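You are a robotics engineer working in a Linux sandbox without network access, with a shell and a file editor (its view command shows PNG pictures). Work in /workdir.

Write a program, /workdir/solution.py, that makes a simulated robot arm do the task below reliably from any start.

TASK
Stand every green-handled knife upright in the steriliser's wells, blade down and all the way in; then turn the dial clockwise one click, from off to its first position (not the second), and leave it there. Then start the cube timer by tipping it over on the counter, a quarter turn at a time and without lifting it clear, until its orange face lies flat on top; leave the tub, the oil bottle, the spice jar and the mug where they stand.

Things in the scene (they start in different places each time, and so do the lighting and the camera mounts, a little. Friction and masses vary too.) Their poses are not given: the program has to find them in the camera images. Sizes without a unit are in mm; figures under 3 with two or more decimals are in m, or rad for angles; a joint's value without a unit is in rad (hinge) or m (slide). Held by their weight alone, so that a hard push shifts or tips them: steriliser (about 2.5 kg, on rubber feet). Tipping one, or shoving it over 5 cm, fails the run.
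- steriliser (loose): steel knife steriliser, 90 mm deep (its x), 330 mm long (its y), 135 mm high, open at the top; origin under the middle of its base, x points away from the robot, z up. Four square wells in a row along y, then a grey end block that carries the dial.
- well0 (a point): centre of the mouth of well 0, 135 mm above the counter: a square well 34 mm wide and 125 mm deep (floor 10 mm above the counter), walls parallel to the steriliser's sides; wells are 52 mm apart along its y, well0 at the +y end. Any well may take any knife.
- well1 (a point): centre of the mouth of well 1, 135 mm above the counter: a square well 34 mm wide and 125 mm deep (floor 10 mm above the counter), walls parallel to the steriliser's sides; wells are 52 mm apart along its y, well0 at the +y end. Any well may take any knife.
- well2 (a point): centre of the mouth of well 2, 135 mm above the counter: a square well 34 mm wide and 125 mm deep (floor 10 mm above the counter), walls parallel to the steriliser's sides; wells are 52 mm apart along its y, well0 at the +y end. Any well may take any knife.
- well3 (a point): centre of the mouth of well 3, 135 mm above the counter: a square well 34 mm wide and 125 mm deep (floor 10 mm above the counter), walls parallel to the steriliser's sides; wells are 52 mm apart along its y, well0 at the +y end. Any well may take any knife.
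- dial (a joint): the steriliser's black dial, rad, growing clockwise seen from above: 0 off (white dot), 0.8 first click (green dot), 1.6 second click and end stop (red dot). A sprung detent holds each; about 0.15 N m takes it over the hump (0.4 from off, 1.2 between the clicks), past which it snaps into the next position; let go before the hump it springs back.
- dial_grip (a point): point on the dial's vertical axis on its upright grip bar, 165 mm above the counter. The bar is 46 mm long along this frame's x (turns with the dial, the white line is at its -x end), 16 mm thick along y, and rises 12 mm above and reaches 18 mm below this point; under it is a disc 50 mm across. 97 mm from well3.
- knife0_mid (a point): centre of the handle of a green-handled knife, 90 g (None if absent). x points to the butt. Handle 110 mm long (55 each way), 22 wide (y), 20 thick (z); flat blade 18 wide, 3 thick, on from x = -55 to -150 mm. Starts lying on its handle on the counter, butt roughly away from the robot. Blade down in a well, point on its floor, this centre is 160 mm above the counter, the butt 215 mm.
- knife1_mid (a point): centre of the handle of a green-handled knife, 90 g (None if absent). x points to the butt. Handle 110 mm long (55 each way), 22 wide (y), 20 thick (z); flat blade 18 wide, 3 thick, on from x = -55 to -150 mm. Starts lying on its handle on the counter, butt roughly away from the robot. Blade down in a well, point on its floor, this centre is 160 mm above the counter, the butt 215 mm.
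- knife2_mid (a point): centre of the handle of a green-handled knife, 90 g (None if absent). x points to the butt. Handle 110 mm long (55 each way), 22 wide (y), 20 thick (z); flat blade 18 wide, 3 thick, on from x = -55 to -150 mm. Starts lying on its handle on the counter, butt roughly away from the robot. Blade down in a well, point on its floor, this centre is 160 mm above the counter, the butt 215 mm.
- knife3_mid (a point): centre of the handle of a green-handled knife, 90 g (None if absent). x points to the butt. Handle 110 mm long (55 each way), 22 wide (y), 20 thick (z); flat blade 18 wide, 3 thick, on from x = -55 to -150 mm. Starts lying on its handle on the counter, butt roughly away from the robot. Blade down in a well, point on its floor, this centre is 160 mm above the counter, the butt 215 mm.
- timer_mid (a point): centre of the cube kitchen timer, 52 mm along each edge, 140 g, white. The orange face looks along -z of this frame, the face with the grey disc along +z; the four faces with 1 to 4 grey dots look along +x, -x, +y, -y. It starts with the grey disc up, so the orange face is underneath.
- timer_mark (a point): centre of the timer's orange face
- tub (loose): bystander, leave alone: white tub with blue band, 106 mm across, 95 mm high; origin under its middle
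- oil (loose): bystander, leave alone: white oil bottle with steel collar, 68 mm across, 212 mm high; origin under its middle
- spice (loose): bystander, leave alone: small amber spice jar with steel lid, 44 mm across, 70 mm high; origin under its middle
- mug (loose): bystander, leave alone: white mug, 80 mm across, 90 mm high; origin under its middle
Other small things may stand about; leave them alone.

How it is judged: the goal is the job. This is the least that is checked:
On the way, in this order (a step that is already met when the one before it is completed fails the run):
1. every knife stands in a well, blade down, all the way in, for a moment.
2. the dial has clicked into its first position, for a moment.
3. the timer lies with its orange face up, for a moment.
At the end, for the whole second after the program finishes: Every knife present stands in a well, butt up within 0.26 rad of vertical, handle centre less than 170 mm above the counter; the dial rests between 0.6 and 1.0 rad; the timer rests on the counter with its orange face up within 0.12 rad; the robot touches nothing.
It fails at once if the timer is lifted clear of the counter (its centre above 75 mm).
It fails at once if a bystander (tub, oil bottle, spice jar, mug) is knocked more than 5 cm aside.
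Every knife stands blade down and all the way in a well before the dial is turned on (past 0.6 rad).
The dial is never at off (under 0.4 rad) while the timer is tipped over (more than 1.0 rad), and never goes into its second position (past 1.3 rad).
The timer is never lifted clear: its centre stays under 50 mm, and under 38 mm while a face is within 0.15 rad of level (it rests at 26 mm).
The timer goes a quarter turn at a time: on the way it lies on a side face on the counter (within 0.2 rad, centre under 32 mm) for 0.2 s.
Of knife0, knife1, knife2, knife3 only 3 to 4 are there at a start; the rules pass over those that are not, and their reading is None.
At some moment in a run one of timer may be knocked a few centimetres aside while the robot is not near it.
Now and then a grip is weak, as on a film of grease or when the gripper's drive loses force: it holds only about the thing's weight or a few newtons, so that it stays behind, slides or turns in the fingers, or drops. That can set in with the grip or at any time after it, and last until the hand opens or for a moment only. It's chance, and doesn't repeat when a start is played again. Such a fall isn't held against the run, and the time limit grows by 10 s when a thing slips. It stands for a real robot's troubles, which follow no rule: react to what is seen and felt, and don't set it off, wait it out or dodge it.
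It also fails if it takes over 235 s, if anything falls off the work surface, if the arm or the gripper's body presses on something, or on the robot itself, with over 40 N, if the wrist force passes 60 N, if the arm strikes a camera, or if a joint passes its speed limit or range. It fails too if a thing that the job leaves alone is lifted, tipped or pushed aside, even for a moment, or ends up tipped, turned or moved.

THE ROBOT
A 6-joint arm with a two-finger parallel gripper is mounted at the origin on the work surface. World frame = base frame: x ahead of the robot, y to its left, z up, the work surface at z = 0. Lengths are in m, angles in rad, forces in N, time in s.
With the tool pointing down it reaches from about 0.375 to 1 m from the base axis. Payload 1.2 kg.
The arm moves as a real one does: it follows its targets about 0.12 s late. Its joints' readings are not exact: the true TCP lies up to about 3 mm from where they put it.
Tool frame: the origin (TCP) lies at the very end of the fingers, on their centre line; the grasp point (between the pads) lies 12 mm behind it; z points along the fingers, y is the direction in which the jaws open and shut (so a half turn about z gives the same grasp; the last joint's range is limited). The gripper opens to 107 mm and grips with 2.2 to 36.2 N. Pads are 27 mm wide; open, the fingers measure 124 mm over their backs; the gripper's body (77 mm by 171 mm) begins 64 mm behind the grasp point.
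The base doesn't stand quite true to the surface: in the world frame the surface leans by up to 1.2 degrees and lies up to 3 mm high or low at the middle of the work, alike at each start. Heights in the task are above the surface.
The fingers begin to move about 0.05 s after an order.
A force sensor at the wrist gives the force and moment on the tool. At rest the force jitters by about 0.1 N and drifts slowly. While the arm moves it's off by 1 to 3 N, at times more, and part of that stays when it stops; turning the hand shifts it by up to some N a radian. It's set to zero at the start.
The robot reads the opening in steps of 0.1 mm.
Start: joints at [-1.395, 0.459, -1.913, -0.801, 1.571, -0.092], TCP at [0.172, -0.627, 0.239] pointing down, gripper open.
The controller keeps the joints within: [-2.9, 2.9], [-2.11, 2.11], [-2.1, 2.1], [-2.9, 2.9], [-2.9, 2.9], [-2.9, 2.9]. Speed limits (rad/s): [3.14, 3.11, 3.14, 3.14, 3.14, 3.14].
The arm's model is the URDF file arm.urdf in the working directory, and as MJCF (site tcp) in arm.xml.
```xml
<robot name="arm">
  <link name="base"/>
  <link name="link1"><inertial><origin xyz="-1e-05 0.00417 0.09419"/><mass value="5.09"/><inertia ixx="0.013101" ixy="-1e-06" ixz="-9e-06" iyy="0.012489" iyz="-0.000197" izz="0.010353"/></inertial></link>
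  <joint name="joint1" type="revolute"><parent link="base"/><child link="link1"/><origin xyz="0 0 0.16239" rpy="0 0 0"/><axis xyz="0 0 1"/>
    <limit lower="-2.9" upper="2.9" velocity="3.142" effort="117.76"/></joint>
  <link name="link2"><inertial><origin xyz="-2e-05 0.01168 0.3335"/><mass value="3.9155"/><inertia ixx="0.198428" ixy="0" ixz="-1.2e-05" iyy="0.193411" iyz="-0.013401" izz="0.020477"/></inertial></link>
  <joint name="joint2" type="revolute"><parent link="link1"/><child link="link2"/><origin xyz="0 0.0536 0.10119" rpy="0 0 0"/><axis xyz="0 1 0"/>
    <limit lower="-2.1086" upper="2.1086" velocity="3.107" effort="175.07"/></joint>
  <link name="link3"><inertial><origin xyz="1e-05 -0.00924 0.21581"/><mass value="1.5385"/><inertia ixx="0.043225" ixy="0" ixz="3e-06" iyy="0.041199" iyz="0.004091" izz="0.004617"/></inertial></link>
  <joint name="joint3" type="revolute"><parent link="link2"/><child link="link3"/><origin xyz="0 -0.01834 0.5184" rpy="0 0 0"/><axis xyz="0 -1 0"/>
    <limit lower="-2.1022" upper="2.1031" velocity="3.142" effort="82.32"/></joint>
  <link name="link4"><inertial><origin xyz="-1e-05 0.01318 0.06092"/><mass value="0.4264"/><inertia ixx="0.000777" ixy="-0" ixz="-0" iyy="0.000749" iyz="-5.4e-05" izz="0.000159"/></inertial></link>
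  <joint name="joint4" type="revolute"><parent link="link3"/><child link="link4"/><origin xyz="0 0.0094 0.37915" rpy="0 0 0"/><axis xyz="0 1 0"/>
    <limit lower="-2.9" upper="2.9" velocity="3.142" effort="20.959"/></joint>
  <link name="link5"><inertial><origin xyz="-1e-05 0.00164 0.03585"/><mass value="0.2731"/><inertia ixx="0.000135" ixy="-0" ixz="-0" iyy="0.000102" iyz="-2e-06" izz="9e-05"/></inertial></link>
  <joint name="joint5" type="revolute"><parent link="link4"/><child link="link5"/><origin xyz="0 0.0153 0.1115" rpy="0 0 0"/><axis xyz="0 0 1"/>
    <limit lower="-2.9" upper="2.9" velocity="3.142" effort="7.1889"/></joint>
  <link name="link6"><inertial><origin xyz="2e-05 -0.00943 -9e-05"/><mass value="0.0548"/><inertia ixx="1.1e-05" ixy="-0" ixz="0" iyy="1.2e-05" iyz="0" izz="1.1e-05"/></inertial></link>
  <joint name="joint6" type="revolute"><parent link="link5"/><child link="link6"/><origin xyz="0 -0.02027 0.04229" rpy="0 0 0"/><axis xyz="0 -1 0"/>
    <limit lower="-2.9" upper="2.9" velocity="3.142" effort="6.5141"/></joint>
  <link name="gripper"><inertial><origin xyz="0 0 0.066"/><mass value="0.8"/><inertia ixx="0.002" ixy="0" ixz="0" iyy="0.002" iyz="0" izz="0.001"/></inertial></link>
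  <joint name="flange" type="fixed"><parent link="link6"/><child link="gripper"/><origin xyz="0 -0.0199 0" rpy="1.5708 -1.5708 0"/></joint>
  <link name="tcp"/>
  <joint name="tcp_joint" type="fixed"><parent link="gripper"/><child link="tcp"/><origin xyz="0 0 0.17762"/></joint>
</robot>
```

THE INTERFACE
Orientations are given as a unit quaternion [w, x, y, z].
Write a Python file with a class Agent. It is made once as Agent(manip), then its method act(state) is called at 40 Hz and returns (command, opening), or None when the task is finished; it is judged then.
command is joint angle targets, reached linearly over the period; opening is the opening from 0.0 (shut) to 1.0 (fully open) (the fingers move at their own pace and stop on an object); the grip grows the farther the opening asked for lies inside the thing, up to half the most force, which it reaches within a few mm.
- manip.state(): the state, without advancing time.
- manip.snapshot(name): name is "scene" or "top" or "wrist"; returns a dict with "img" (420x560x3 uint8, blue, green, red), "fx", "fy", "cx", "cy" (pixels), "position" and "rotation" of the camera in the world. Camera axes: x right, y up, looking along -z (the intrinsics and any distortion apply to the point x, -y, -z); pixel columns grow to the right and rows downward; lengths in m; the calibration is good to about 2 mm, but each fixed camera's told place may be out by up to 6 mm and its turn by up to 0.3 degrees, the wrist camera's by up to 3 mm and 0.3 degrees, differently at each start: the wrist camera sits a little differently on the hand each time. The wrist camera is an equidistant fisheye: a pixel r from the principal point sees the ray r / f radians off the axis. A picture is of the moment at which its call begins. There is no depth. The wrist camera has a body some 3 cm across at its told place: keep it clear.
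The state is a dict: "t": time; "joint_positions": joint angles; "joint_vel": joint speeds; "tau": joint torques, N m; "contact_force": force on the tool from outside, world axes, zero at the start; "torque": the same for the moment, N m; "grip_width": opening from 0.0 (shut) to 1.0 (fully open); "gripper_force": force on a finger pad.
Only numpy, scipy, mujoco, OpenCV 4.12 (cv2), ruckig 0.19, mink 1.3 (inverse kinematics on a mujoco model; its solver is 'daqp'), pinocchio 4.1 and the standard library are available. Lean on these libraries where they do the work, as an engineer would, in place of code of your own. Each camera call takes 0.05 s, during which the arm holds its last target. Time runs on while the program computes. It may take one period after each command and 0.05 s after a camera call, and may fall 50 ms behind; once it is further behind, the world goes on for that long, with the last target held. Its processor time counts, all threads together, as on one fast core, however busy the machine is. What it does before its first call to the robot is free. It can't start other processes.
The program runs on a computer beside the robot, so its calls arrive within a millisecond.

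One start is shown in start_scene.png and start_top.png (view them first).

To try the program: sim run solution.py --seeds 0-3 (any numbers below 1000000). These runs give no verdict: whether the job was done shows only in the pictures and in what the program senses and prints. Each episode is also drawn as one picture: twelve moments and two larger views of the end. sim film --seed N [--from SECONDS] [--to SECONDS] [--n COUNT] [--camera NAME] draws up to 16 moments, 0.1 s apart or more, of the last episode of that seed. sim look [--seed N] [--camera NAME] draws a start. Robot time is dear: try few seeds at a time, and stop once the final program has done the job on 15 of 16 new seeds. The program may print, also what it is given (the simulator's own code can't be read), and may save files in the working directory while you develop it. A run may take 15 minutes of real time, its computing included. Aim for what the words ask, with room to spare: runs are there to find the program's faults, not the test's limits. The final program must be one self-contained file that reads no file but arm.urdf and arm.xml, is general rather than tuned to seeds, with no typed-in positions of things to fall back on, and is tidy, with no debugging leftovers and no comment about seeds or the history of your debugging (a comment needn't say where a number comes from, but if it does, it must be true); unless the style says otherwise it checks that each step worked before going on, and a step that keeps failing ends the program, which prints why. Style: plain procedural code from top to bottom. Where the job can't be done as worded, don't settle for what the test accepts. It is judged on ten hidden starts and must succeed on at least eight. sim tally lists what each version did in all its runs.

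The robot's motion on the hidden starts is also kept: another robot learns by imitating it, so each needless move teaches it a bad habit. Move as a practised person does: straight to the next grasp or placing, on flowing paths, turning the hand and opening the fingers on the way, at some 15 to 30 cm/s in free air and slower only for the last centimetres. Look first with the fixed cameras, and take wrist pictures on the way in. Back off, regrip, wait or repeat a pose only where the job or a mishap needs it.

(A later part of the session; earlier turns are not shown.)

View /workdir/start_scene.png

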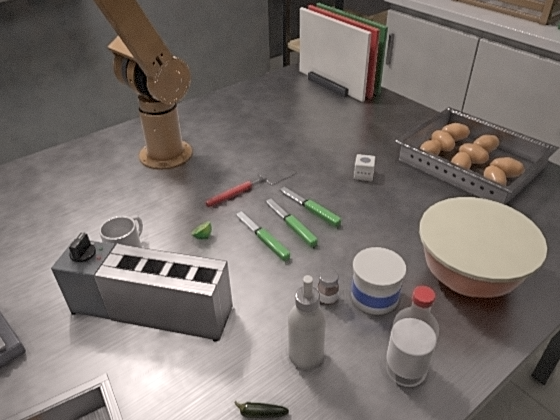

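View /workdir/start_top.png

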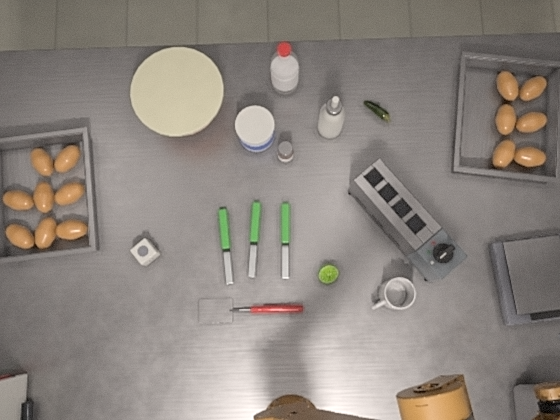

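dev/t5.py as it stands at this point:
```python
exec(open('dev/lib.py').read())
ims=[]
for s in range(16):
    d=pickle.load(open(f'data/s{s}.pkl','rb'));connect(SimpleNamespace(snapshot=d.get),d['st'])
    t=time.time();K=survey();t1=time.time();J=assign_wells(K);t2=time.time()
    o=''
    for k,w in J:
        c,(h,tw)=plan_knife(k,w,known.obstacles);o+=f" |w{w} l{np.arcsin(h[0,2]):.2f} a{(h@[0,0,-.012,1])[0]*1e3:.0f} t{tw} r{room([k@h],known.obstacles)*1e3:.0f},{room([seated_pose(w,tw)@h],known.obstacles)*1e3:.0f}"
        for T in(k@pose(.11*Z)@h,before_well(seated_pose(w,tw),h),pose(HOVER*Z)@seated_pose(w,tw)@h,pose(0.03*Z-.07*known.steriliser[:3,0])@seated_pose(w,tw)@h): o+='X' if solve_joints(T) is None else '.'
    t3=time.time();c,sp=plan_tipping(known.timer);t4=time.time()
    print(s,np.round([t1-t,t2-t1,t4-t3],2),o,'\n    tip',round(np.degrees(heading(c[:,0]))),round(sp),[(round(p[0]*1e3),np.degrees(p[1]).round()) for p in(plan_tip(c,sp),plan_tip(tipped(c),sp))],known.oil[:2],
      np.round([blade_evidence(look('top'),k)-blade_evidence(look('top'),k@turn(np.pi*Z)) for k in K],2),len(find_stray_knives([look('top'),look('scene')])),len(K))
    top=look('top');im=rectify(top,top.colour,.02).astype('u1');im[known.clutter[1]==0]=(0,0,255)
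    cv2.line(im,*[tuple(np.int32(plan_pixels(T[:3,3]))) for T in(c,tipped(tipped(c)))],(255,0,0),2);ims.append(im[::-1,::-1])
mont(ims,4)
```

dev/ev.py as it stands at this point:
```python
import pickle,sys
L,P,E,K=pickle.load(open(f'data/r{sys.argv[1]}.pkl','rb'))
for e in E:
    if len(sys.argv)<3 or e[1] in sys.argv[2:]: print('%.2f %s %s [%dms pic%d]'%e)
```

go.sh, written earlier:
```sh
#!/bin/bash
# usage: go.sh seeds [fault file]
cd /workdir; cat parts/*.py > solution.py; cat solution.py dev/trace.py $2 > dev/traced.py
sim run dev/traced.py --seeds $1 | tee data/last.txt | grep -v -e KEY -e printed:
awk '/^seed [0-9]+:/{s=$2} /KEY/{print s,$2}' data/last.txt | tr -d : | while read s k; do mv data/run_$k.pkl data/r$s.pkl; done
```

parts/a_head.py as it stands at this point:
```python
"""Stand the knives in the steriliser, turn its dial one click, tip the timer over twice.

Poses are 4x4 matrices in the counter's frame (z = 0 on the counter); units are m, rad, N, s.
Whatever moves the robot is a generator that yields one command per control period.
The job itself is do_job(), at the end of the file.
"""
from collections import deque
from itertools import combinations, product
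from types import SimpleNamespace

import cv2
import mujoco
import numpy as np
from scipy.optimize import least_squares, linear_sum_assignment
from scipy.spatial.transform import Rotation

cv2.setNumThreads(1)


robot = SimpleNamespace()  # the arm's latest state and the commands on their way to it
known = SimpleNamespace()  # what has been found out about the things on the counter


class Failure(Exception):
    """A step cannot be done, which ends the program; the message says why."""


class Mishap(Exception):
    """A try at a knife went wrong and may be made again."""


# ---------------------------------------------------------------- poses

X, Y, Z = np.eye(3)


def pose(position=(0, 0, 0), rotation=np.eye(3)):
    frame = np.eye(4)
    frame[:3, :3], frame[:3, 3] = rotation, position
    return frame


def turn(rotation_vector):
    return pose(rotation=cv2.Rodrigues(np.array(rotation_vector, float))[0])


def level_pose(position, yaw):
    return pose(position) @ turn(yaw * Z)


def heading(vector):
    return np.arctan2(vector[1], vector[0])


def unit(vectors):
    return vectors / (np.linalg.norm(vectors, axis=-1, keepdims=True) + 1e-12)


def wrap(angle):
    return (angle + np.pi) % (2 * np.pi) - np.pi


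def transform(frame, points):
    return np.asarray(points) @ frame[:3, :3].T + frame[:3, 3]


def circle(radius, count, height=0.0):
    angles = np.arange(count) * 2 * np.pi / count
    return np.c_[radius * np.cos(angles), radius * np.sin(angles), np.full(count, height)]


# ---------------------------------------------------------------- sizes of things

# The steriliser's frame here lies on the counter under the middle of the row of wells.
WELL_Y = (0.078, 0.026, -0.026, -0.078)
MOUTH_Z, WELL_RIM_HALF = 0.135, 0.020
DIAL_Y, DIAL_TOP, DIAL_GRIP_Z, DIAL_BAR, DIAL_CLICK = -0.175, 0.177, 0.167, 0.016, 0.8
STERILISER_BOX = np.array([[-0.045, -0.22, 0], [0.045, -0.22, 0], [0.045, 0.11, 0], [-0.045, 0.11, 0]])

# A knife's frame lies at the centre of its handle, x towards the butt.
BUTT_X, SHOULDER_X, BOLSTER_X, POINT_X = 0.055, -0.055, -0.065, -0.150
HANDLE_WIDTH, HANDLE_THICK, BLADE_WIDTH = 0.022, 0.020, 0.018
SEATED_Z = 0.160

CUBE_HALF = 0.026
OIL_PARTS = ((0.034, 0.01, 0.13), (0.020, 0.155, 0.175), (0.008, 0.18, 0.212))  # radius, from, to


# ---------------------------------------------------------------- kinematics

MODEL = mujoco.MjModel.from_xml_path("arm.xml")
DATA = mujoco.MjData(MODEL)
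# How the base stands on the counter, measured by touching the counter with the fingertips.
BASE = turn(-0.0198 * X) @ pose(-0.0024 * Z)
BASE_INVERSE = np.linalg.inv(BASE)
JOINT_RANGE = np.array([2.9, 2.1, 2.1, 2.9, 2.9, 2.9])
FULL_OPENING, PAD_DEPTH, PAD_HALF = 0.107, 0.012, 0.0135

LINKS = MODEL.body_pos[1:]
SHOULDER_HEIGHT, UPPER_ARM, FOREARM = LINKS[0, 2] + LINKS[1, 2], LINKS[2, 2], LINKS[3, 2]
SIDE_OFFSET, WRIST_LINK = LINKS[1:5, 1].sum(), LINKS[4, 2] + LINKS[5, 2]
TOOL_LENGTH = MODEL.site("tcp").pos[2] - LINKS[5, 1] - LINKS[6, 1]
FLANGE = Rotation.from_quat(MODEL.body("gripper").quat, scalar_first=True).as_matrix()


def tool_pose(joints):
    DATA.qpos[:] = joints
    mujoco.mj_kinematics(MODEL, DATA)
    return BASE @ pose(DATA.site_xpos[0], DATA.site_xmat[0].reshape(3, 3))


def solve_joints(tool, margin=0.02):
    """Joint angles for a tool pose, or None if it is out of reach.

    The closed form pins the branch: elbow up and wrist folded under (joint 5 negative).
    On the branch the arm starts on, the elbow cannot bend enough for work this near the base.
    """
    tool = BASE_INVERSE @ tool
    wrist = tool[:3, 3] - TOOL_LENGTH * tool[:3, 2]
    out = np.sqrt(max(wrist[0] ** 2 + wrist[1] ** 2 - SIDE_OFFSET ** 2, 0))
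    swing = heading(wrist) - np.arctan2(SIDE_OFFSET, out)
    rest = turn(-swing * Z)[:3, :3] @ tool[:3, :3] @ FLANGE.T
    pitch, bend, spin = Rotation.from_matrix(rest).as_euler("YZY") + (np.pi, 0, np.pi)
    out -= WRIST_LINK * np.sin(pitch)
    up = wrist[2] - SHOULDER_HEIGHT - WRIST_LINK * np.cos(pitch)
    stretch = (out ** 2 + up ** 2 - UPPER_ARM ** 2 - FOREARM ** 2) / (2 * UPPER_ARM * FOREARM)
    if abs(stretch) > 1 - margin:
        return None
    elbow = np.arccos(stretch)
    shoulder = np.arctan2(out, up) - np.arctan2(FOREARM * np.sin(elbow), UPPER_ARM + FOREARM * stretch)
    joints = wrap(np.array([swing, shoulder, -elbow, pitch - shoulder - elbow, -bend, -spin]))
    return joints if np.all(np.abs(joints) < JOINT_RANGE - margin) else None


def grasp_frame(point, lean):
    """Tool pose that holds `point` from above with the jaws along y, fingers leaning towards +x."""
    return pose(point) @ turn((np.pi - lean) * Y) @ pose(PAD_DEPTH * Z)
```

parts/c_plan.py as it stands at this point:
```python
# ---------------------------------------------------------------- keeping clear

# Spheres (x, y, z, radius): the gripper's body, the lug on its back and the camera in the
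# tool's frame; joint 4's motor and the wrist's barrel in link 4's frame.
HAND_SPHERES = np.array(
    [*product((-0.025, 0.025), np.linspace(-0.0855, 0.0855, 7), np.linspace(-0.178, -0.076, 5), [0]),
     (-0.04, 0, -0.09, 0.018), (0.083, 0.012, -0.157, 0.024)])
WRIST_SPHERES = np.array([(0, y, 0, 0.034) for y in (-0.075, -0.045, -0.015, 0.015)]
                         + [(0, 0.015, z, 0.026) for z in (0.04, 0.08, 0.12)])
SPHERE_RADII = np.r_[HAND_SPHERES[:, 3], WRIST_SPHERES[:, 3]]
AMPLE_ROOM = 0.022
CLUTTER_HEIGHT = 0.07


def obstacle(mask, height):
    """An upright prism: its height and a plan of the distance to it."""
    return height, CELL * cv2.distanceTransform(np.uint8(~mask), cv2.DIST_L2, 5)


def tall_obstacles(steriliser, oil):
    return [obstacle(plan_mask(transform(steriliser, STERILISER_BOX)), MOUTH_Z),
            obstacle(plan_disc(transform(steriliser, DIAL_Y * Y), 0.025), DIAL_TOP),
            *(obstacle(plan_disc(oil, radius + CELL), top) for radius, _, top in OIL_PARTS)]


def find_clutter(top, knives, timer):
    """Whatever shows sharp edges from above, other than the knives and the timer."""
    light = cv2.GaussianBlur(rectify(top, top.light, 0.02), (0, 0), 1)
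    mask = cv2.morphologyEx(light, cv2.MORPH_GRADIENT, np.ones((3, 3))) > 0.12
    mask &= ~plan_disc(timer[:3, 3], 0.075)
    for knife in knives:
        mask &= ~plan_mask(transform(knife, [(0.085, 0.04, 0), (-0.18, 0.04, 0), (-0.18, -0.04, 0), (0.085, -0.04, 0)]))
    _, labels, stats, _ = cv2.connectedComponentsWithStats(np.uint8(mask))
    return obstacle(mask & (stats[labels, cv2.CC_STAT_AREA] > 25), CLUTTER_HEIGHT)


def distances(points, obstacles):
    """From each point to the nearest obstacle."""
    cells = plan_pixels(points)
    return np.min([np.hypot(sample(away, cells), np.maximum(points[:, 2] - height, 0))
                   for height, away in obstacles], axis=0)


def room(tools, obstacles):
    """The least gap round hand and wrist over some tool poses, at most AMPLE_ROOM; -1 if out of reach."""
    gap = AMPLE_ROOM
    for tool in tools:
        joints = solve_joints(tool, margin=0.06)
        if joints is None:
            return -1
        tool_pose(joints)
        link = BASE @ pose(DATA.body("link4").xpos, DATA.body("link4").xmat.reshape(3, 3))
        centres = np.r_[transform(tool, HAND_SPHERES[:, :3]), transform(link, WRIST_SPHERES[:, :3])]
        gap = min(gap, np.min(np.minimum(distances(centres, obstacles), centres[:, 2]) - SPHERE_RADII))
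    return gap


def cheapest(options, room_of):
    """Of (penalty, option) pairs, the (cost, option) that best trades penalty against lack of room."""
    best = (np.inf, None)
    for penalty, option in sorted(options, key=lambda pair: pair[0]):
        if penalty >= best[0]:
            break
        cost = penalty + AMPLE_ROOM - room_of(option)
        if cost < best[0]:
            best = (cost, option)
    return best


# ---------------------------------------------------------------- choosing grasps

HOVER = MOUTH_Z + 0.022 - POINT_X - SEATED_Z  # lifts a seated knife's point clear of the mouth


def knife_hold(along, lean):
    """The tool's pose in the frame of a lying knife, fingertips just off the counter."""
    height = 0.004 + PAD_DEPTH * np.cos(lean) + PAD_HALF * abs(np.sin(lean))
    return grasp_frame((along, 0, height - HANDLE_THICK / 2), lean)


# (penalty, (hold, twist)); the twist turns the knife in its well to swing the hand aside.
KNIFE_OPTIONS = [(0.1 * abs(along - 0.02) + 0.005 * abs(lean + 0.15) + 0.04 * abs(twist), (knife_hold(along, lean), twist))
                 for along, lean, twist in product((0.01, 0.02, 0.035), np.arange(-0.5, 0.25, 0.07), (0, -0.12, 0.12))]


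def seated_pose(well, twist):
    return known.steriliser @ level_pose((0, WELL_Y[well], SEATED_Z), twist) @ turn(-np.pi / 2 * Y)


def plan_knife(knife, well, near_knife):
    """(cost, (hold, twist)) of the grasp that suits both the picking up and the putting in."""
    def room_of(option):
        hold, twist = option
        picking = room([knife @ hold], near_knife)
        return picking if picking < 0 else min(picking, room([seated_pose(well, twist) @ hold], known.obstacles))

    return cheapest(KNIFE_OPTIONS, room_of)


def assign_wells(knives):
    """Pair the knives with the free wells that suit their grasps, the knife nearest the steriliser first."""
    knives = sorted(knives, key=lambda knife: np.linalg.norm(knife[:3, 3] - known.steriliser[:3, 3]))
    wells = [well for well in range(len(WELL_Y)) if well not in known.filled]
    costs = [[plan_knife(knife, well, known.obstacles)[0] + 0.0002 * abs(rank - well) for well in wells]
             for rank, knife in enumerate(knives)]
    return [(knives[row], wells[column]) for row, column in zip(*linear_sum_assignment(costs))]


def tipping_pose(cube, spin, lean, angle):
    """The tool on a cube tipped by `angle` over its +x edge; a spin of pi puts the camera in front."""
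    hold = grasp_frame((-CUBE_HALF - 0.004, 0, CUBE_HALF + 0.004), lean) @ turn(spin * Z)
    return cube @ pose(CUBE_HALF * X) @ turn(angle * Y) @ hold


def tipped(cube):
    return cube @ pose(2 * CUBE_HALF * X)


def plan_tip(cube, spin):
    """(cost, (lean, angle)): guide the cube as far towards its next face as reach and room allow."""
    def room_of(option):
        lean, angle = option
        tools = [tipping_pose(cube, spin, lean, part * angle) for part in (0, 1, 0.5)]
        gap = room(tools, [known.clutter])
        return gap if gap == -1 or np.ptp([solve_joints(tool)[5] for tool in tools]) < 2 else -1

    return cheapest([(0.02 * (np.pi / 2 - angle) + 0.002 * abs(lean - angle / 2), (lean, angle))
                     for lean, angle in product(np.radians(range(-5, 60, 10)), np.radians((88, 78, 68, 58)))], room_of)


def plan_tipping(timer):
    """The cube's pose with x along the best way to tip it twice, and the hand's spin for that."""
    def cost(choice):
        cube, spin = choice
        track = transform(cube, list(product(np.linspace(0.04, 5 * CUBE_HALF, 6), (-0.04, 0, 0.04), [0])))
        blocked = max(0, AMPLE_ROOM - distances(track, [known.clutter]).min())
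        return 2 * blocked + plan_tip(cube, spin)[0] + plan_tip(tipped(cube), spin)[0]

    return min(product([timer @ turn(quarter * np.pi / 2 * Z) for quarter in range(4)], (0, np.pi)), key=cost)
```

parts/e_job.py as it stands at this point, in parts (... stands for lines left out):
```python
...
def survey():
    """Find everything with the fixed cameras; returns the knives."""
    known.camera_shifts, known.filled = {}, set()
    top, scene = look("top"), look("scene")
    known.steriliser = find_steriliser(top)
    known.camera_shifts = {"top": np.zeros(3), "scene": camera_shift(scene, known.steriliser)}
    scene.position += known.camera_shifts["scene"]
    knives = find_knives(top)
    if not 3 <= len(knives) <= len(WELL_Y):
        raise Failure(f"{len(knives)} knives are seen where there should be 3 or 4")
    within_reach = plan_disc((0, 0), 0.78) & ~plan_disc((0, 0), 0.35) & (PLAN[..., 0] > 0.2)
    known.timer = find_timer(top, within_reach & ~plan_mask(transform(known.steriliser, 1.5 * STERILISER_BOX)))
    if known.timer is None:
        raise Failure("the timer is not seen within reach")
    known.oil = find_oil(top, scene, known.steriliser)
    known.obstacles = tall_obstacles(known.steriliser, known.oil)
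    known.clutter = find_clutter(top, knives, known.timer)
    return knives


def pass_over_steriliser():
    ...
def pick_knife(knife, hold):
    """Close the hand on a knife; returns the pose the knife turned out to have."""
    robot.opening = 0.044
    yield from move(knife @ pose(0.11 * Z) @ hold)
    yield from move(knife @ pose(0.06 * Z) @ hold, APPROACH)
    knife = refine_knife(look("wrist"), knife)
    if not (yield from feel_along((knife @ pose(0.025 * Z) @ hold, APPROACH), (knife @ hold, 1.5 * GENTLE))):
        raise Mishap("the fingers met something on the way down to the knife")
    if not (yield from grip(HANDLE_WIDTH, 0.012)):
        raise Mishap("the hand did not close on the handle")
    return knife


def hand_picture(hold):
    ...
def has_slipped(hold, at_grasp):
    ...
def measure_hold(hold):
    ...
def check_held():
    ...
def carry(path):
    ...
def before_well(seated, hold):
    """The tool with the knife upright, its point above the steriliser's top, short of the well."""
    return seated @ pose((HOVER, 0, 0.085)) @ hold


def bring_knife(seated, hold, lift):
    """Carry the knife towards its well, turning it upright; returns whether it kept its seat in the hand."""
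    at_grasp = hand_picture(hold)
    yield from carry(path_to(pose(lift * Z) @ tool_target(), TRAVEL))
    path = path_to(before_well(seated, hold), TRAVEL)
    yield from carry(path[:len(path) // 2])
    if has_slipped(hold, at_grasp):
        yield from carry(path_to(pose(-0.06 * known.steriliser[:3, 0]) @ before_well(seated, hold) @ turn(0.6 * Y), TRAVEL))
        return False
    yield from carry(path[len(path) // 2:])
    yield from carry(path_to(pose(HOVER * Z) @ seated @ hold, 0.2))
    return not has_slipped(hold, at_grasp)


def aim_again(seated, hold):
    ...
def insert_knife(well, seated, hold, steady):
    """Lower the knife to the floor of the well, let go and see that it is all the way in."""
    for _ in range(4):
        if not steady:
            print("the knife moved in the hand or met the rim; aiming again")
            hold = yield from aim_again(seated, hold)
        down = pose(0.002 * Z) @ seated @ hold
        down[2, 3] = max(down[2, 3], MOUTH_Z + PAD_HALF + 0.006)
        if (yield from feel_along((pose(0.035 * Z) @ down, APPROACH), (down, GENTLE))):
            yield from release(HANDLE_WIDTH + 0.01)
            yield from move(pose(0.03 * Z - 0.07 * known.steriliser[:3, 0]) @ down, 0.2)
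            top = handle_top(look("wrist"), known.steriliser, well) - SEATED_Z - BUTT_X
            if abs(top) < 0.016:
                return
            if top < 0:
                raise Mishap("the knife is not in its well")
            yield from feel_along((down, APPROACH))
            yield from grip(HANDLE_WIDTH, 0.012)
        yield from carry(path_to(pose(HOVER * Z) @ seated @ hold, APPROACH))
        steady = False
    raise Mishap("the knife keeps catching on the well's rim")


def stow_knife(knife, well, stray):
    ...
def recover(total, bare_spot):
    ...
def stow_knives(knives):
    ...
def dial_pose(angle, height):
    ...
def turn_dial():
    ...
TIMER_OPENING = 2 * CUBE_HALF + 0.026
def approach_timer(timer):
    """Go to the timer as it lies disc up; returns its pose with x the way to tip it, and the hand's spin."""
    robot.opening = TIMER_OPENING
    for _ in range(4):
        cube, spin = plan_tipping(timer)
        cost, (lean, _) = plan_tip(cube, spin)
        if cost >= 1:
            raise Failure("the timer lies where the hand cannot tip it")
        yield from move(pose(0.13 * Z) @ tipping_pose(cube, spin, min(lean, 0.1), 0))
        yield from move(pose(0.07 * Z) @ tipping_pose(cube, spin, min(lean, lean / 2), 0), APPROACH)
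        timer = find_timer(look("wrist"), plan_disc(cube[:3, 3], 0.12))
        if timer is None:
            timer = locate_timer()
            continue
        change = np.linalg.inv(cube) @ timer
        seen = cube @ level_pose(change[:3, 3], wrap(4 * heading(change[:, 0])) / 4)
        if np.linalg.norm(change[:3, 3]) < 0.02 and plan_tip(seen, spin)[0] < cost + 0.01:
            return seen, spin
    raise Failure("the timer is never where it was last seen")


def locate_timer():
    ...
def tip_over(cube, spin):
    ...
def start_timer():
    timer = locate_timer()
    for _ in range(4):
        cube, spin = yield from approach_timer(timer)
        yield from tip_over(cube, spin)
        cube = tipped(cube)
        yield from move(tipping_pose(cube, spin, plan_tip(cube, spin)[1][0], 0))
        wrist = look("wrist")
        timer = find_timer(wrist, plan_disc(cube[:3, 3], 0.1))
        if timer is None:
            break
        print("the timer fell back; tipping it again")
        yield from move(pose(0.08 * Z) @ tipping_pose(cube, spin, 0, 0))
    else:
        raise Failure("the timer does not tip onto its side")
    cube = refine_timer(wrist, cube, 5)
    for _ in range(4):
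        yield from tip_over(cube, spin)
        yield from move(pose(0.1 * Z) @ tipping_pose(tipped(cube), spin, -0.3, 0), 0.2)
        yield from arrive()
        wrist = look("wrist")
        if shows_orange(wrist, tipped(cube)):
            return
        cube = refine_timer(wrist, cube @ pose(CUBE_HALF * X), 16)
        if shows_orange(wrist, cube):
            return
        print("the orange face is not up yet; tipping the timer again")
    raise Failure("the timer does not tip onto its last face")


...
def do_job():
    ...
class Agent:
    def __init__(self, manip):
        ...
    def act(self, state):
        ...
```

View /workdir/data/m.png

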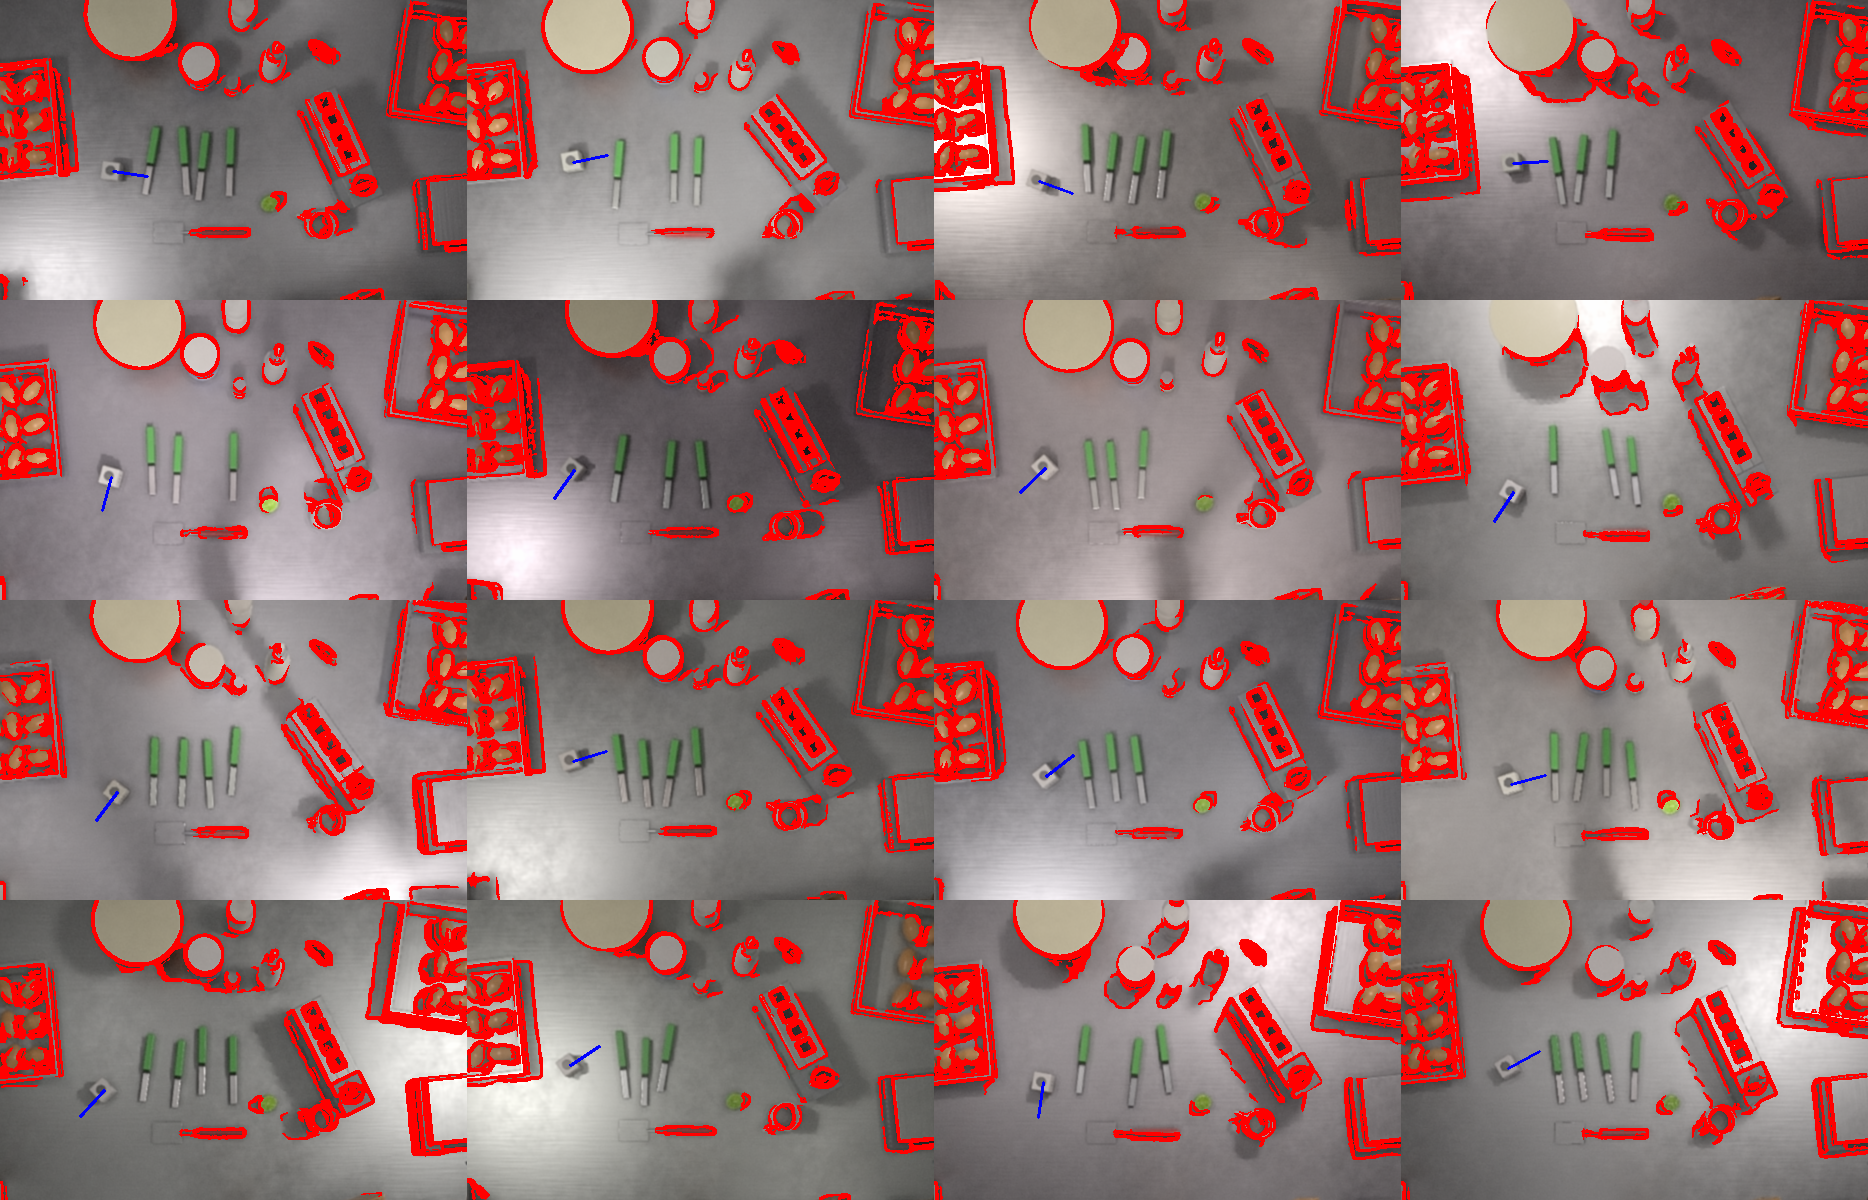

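```bash
cd /workdir; cat > dev/ed.py <<'E'
def sub(f,a,b):
    p='/workdir/parts/'+{'a':'a_head','b':'b_vision','c':'c_plan','d':'d_motion','e':'e_job'}[f]+'.py'
    s=open(p).read();assert s.count(a)==1,(s.count(a),a);open(p,'w').write(s.replace(a,b))
def span(f,a,z,b):
    p='/workdir/parts/'+{'a':'a_head','b':'b_vision','c':'c_plan','d':'d_motion','e':'e_job'}[f]+'.py'
    s=open(p).read();i=s.index(a);j=s.index(z,i+1);open(p,'w').write(s[:i]+b+s[j:])
E
python - <<'E'
exec(open('dev/ed.py').read())
sub('a','''def grasp_frame(''','''def within_reach(tool):
    """A via pose, pitched about the jaws' axis by as little as the arm needs to get there."""
    for angle in sorted(np.arange(-10, 11) * 0.07, key=abs):
        if solve_joints(tool @ turn(angle * Y), margin=0.05) is not None:
            return tool @ turn(angle * Y)
    return tool


def grasp_frame(''')
sub('c','''    light = cv2.GaussianBlur(rectify(top, top.light, 0.02), (0, 0), 1)
    mask = cv2.morphologyEx(light, cv2.MORPH_GRADIENT, np.ones((3, 3))) > 0.12
''','''    light = rectify(top, top.light, 0.02)
    mask = cv2.morphologyEx(cv2.GaussianBlur(light, (0, 0), 1), cv2.MORPH_GRADIENT, np.ones((3, 3))) > 0.12
    mask |= cv2.medianBlur(light, 5) - light > 0.035
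''')
sub('c',"cv2.CC_STAT_AREA] > 25","cv2.CC_STAT_AREA] > 20")
sub('e',"    within_reach = plan_disc","    workspace = plan_disc");sub('e',"find_timer(top, within_reach &","find_timer(top, workspace &")
sub('e',"move(knife @ pose(0.11 * Z) @ hold)","move(within_reach(knife @ pose(0.11 * Z) @ hold))")
sub('e',"move(knife @ pose(0.06 * Z) @ hold, APPROACH)","move(within_reach(knife @ pose(0.06 * Z) @ hold), APPROACH)")
sub('c',"room([knife @ hold], near_knife)","room([knife @ hold, pose(0.04 * Z) @ knife @ hold], near_knife)")
sub('e',"move(pose(0.03 * Z - 0.07 * known.steriliser[:3, 0]) @ down, 0.2)","move(within_reach(pose(0.03 * Z - 0.07 * known.steriliser[:3, 0]) @ down @ turn(0.25 * Y)), 0.2)")
sub('e',"return seated @ pose((HOVER, 0, 0.085)) @ hold","return within_reach(seated @ pose((HOVER, 0, 0.085)) @ hold)")
sub('e',"path_to(pose(lift * Z) @ tool_target(), TRAVEL)","path_to(within_reach(pose(lift * Z) @ tool_target()), TRAVEL)")
sub('e',"move(pose(0.13 * Z) @ tipping_pose(cube, spin, min(lean, 0.1), 0))","move(within_reach(pose(0.13 * Z) @ tipping_pose(cube, spin, min(lean, 0.1), 0)))")
sub('e',"move(pose(0.07 * Z) @ tipping_pose(cube, spin, min(lean, lean / 2), 0), APPROACH)","move(within_reach(pose(0.07 * Z) @ tipping_pose(cube, spin, lean / 2, 0)), APPROACH)")
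sub('e',"move(pose(0.08 * Z) @ tipping_pose(cube, spin, 0, 0))","move(within_reach(pose(0.08 * Z) @ tipping_pose(cube, spin, 0, 0)))")
sub('e',"move(pose(0.1 * Z) @ tipping_pose(tipped(cube), spin, -0.3, 0), 0.2)","move(within_reach(pose(0.1 * Z) @ tipping_pose(tipped(cube), spin, -0.3, 0)), 0.2)")
E
python dev/t5.py | grep tip | cut -c1-80; dev/go.sh 0; python dev/ev.py 0
```

View /workdir/data/m.png

```text
    tip -97 0 [(5, array([25., 78.])), (5, array([25., 78.]))] [ 0.789 -0.115] [
    tip -79 3 [(8, array([25., 78.])), (1, array([35., 88.]))] [ 0.765 -0.119] [
    tip -111 0 [(8, array([15., 68.])), (5, array([25., 78.]))] [ 0.794 -0.125] 
    tip -88 0 [(5, array([25., 78.])), (5, array([25., 78.]))] [ 0.78  -0.125] [
    tip 164 0 [(5, array([25., 78.])), (1, array([35., 88.]))] [ 0.776 -0.12 ] [
    tip 143 0 [(4, array([35., 88.])), (1, array([35., 88.]))] [ 0.8   -0.138] [
    tip 134 0 [(4, array([45., 88.])), (1, array([45., 88.]))] [ 0.812 -0.14 ] [
    tip 148 0 [(1, array([35., 88.])), (1, array([45., 88.]))] [ 0.782 -0.149] [
    tip 143 0 [(1, array([45., 88.])), (1, array([45., 88.]))] [ 0.786 -0.127] [
    tip -72 0 [(8, array([15., 68.])), (8, array([25., 68.]))] [ 0.777 -0.107] [
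    tip -51 3 [(4, array([35., 78.])), (1, array([55., 88.]))] [ 0.768 -0.136] [
    tip -74 0 [(1, array([35., 88.])), (1, array([35., 88.]))] [ 0.79  -0.142] [
    tip 136 0 [(1, array([45., 88.])), (1, array([45., 88.]))] [ 0.763 -0.104] [
    tip -56 3 [(18, array([15., 58.])), (4, array([35., 78.]))] [ 0.806 -0.134] 
    tip 171 0 [(5, array([25., 78.])), (1, array([35., 88.]))] [ 0.78  -0.136] [
    tip -60 3 [(4, array([35., 78.])), (1, array([45., 88.]))] [ 0.776 -0.138] [
seed 0: ran (67.65 s, 0.95 s of it while the program computed)
  peaks (forces smoothed over 0.04 s; joint_speed as a share of its limit): {'wrist_N': 2.68, 'joint_speed': 0.59}
    the knife moved in the hand or met the rim; aiming again
    the knife moved in the hand or met the rim; aiming again
    the knife moved in the hand or met the rim; aiming again
    the knife does not stay upright in the hand; looking again
    the knife moved in the hand or met the rim; aiming again
    the knife moved in the hand or met the rim; aiming again
    the knife is not in its well; looking again
    the knife is not where it was seen; looking again
    the knife is not where it was seen; looking again
    the knife is not where it was seen; looking again
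    the knife is not where it was seen; looking again
    the knife is not where it was seen; looking again
    stopped: a knife could not be stood in a well in several tries
seed 0 drawn, picture: /workdir/pics/film_19_0.png
1 run
0.00 find_timer [ 0.484  0.361  0.    -0.12   0.   ] [12ms pic1]
0.00 find_oil [ 0.789 -0.115  0.   ] [211ms pic1]
0.00 survey ([ 0.5468  0.0877  0.01   -0.1135  0.    ], [ 0.5598  0.0067  0.01   -0.0301  0.    ], [0.5624 0.1495 0.01   0.061  0.    ], [ 0.5632  0.2395  0.01   -0.1654  0.    ]) [360ms pic1]
0.00 assign_wells (([ 0.5598  0.0067  0.01   -0.0301  0.    ], 0), ([ 0.5468  0.0877  0.01   -0.1135  0.    ], 1), ([0.5624 0.1495 0.01   0.061  0.    ], 2), ([ 0.5632  0.2395  0.01   -0.1654  0.    ], 3)) [52ms pic1]
2.90 refine_steriliser [ 0.59   -0.2903  0.0026 -1.1434  0.    ] [8ms pic2]
4.22 refine_knife [ 0.563   0.0056  0.01   -0.0269  0.    ] [3ms pic3]
5.22 feel_along True [0ms pic3]
5.47 grip True [0ms pic3]
5.47 hand_picture [232.0179  46.3779 210.5205] [8ms pic4]
6.30 hand_picture [232.5021  46.019  209.5331] [7ms pic5]
6.30 has_slipped False [7ms pic5]
7.42 hand_picture [232.0107  44.5892 210.219 ] [12ms pic6]
7.42 has_slipped True [12ms pic6]
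8.03 measure_hold [ 0.02    0.     -0.0028 -3.1416 -0.0196] [0ms pic8]
9.88 feel_along True [0ms pic8]
10.38 handle_top 0.2330 [4ms pic9]
11.35 feel_along True [0ms pic9]
11.55 grip True [0ms pic9]
13.07 measure_hold [ 0.0201  0.     -0.013  -3.1416  0.0398] [0ms pic11]
13.80 measure_hold [ 0.0194  0.     -0.013  -3.1416  0.04  ] [0ms pic13]
15.65 feel_along True [0ms pic13]
16.15 handle_top 0.2330 [4ms pic14]
17.12 feel_along True [0ms pic14]
17.32 grip True [0ms pic14]
18.85 measure_hold [ 0.0346  0.     -0.0198  3.1416  0.0258] [0ms pic16]
19.62 measure_hold [ 0.0327  0.     -0.0099  3.1416 -0.1331] [0ms pic18]
20.52 measure_hold [ 0.0189  0.     -0.0242  3.1416  0.1198] [0ms pic20]
21.52 measure_hold [ 0.0076  0.     -0.0258  3.1416 -0.2285] [0ms pic22]
24.70 feel_along True [0ms pic22]
25.93 handle_top 0.1550 [11ms pic25]
25.93 handle_top 0.1550 [4ms pic25]
25.93 handle_top 0.1550 [0ms pic25]
25.93 handle_top 0.1550 [4ms pic25]
25.93 find_stray_knives ([0.5657 0.1477 0.01   0.0763 0.    ], [ 0.5658  0.237   0.01   -0.1652  0.    ]) [19ms pic25]
27.95 handle_top 0.1550 [4ms pic28]
27.95 handle_top 0.1550 [0ms pic28]
27.95 handle_top 0.1550 [0ms pic28]
27.95 handle_top 0.1550 [4ms pic28]
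27.95 find_stray_knives ([ 0.5685  0.2382  0.01   -0.1706  0.    ], [ 0.5689  0.1484  0.01   -3.0785  0.    ], [ 0.5468  0.0864  0.01   -0.0589  0.    ]) [32ms pic28]
27.95 assign_wells (([ 0.5468  0.0864  0.01   -0.0589  0.    ], 0), ([ 0.5689  0.1484  0.01   -3.0785  0.    ], 1), ([ 0.5685  0.2382  0.01   -0.1706  0.    ], 2)) [40ms pic28]
29.68 refine_knife [ 0.5485  0.0869  0.01   -0.0324  0.    ] [4ms pic29]
30.68 feel_along True [0ms pic29]
30.93 grip True [0ms pic29]
30.93 hand_picture [235.5     50.8808 239.    ] [6ms pic30]
31.82 hand_picture [235.      50.5958 240.    ] [8ms pic31]
31.82 has_slipped False [8ms pic31]
33.05 hand_picture [235.5     43.5853 211.    ] [10ms pic32]
33.05 has_slipped True [10ms pic32]
33.65 measure_hold [ 0.0172  0.     -0.0015  3.1416  0.1206] [0ms pic34]
35.50 feel_along True [0ms pic34]
36.00 handle_top 0.2300 [0ms pic35]
36.00 stow_knife None [0ms pic35]
38.15 refine_knife [ 0.5606  0.1484  0.01   -3.062   0.    ] [3ms pic36]
39.15 feel_along True [0ms pic36]
39.40 grip True [0ms pic36]
39.40 hand_picture [240.5804  45.1404 211.1746] [12ms pic37]
40.80 hand_picture [240.      44.5625 208.    ] [11ms pic38]
40.80 has_slipped False [11ms pic38]
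42.10 hand_picture [240.5333  43.6019 209.3258] [8ms pic39]
42.10 has_slipped True [8ms pic39]
42.70 measure_hold [ 0.0157 -0.     -0.0001 -3.1416  0.1284] [0ms pic41]
44.58 feel_along True [0ms pic41]
45.08 handle_top 0.1550 [0ms pic42]
46.05 handle_top 0.2360 [4ms pic45]
46.05 handle_top 0.1550 [4ms pic45]
46.05 handle_top 0.1550 [0ms pic45]
46.05 handle_top 0.1550 [0ms pic45]
46.05 find_stray_knives ([ 0.562   0.2366  0.01   -0.1855  0.    ], [ 0.5181 -0.1745  0.01   -0.5779  0.    ]) [26ms pic45]
49.02 handle_top 0.2360 [0ms pic48]
49.02 handle_top 0.1550 [0ms pic48]
49.02 handle_top 0.1550 [4ms pic48]
49.02 handle_top 0.1550 [0ms pic48]
49.02 find_stray_knives ([ 0.5681  0.2387  0.01   -0.1842  0.    ], [ 0.5758 -0.1429  0.01   -1.4053  0.    ], [ 0.5192 -0.1753  0.01   -0.5672  0.    ]) [35ms pic48]
49.02 assign_wells (([ 0.5192 -0.1753  0.01   -0.5672  0.    ], 1), ([ 0.5758 -0.1429  0.01   -1.4053  0.    ], 2), ([ 0.5681  0.2387  0.01   -0.1842  0.    ], 3)) [138ms pic48]
52.86 handle_top 0.2360 [4ms pic52]
52.86 handle_top 0.1550 [0ms pic52]
52.86 handle_top 0.1550 [0ms pic52]
52.86 handle_top 0.1550 [0ms pic52]
52.86 find_stray_knives ([ 0.5776 -0.1427  0.01   -1.3883  0.    ], [ 0.5623  0.2367  0.01   -0.1852  0.    ], [ 0.5176 -0.1742  0.01   -0.5652  0.    ]) [20ms pic52]
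52.86 assign_wells (([ 0.5176 -0.1742  0.01   -0.5652  0.    ], 1), ([ 0.5776 -0.1427  0.01   -1.3883  0.    ], 2), ([ 0.5623  0.2367  0.01   -0.1852  0.    ], 3)) [138ms pic52]
54.70 handle_top 0.2360 [0ms pic56]
54.70 handle_top 0.1550 [0ms pic56]
54.70 handle_top 0.1550 [4ms pic56]
54.70 handle_top 0.1550 [0ms pic56]
54.70 find_stray_knives ([ 0.5775 -0.1426  0.01   -1.3887  0.    ], [ 0.562   0.2367  0.01   -0.1849  0.    ], [ 0.5183 -0.1749  0.01    2.5716  0.    ]) [20ms pic56]
54.70 assign_wells (([ 0.5183 -0.1749  0.01    2.5716  0.    ], 3), ([ 0.5775 -0.1426  0.01   -1.3887  0.    ], 1), ([ 0.562   0.2367  0.01   -0.1849  0.    ], 2)) [76ms pic56]
58.29 handle_top 0.2360 [8ms pic60]
58.29 handle_top 0.1550 [0ms pic60]
58.29 handle_top 0.1550 [4ms pic60]
58.29 handle_top 0.1550 [0ms pic60]
58.29 find_stray_knives ([ 0.5738 -0.1388  0.01   -1.3897  0.    ], [ 0.5622  0.2368  0.01   -0.1867  0.    ], [ 0.518  -0.1747  0.01   -0.5705  0.    ]) [21ms pic60]
58.29 assign_wells (([ 0.518  -0.1747  0.01   -0.5705  0.    ], 1), ([ 0.5738 -0.1388  0.01   -1.3897  0.    ], 2), ([ 0.5622  0.2368  0.01   -0.1867  0.    ], 3)) [127ms pic60]
61.92 handle_top 0.2360 [4ms pic64]
61.92 handle_top 0.1550 [0ms pic64]
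61.92 handle_top 0.1550 [4ms pic64]
61.92 handle_top 0.1550 [0ms pic64]
61.92 find_stray_knives ([ 0.5776 -0.1427  0.01   -1.3864  0.    ], [ 0.5623  0.2368  0.01   -0.1853  0.    ], [ 0.5179 -0.1749  0.01    2.5622  0.    ]) [16ms pic64]
61.92 assign_wells (([ 0.5179 -0.1749  0.01    2.5622  0.    ], 3), ([ 0.5776 -0.1427  0.01   -1.3864  0.    ], 1), ([ 0.5623  0.2368  0.01   -0.1853  0.    ], 2)) [76ms pic64]
65.52 handle_top 0.2360 [4ms pic68]
65.52 handle_top 0.1550 [0ms pic68]
65.52 handle_top 0.1550 [4ms pic68]
65.52 handle_top 0.1550 [0ms pic68]
65.52 find_stray_knives ([ 0.5738 -0.1388  0.01   -1.3866  0.    ], [ 0.5624  0.2367  0.01   -0.1818  0.    ], [ 0.518  -0.1747  0.01   -0.5694  0.    ]) [20ms pic68]
65.52 assign_wells (([ 0.518  -0.1747  0.01   -0.5694  0.    ], 1), ([ 0.5738 -0.1388  0.01   -1.3866  0.    ], 2), ([ 0.5624  0.2367  0.01   -0.1818  0.    ], 3)) [116ms pic68]
```

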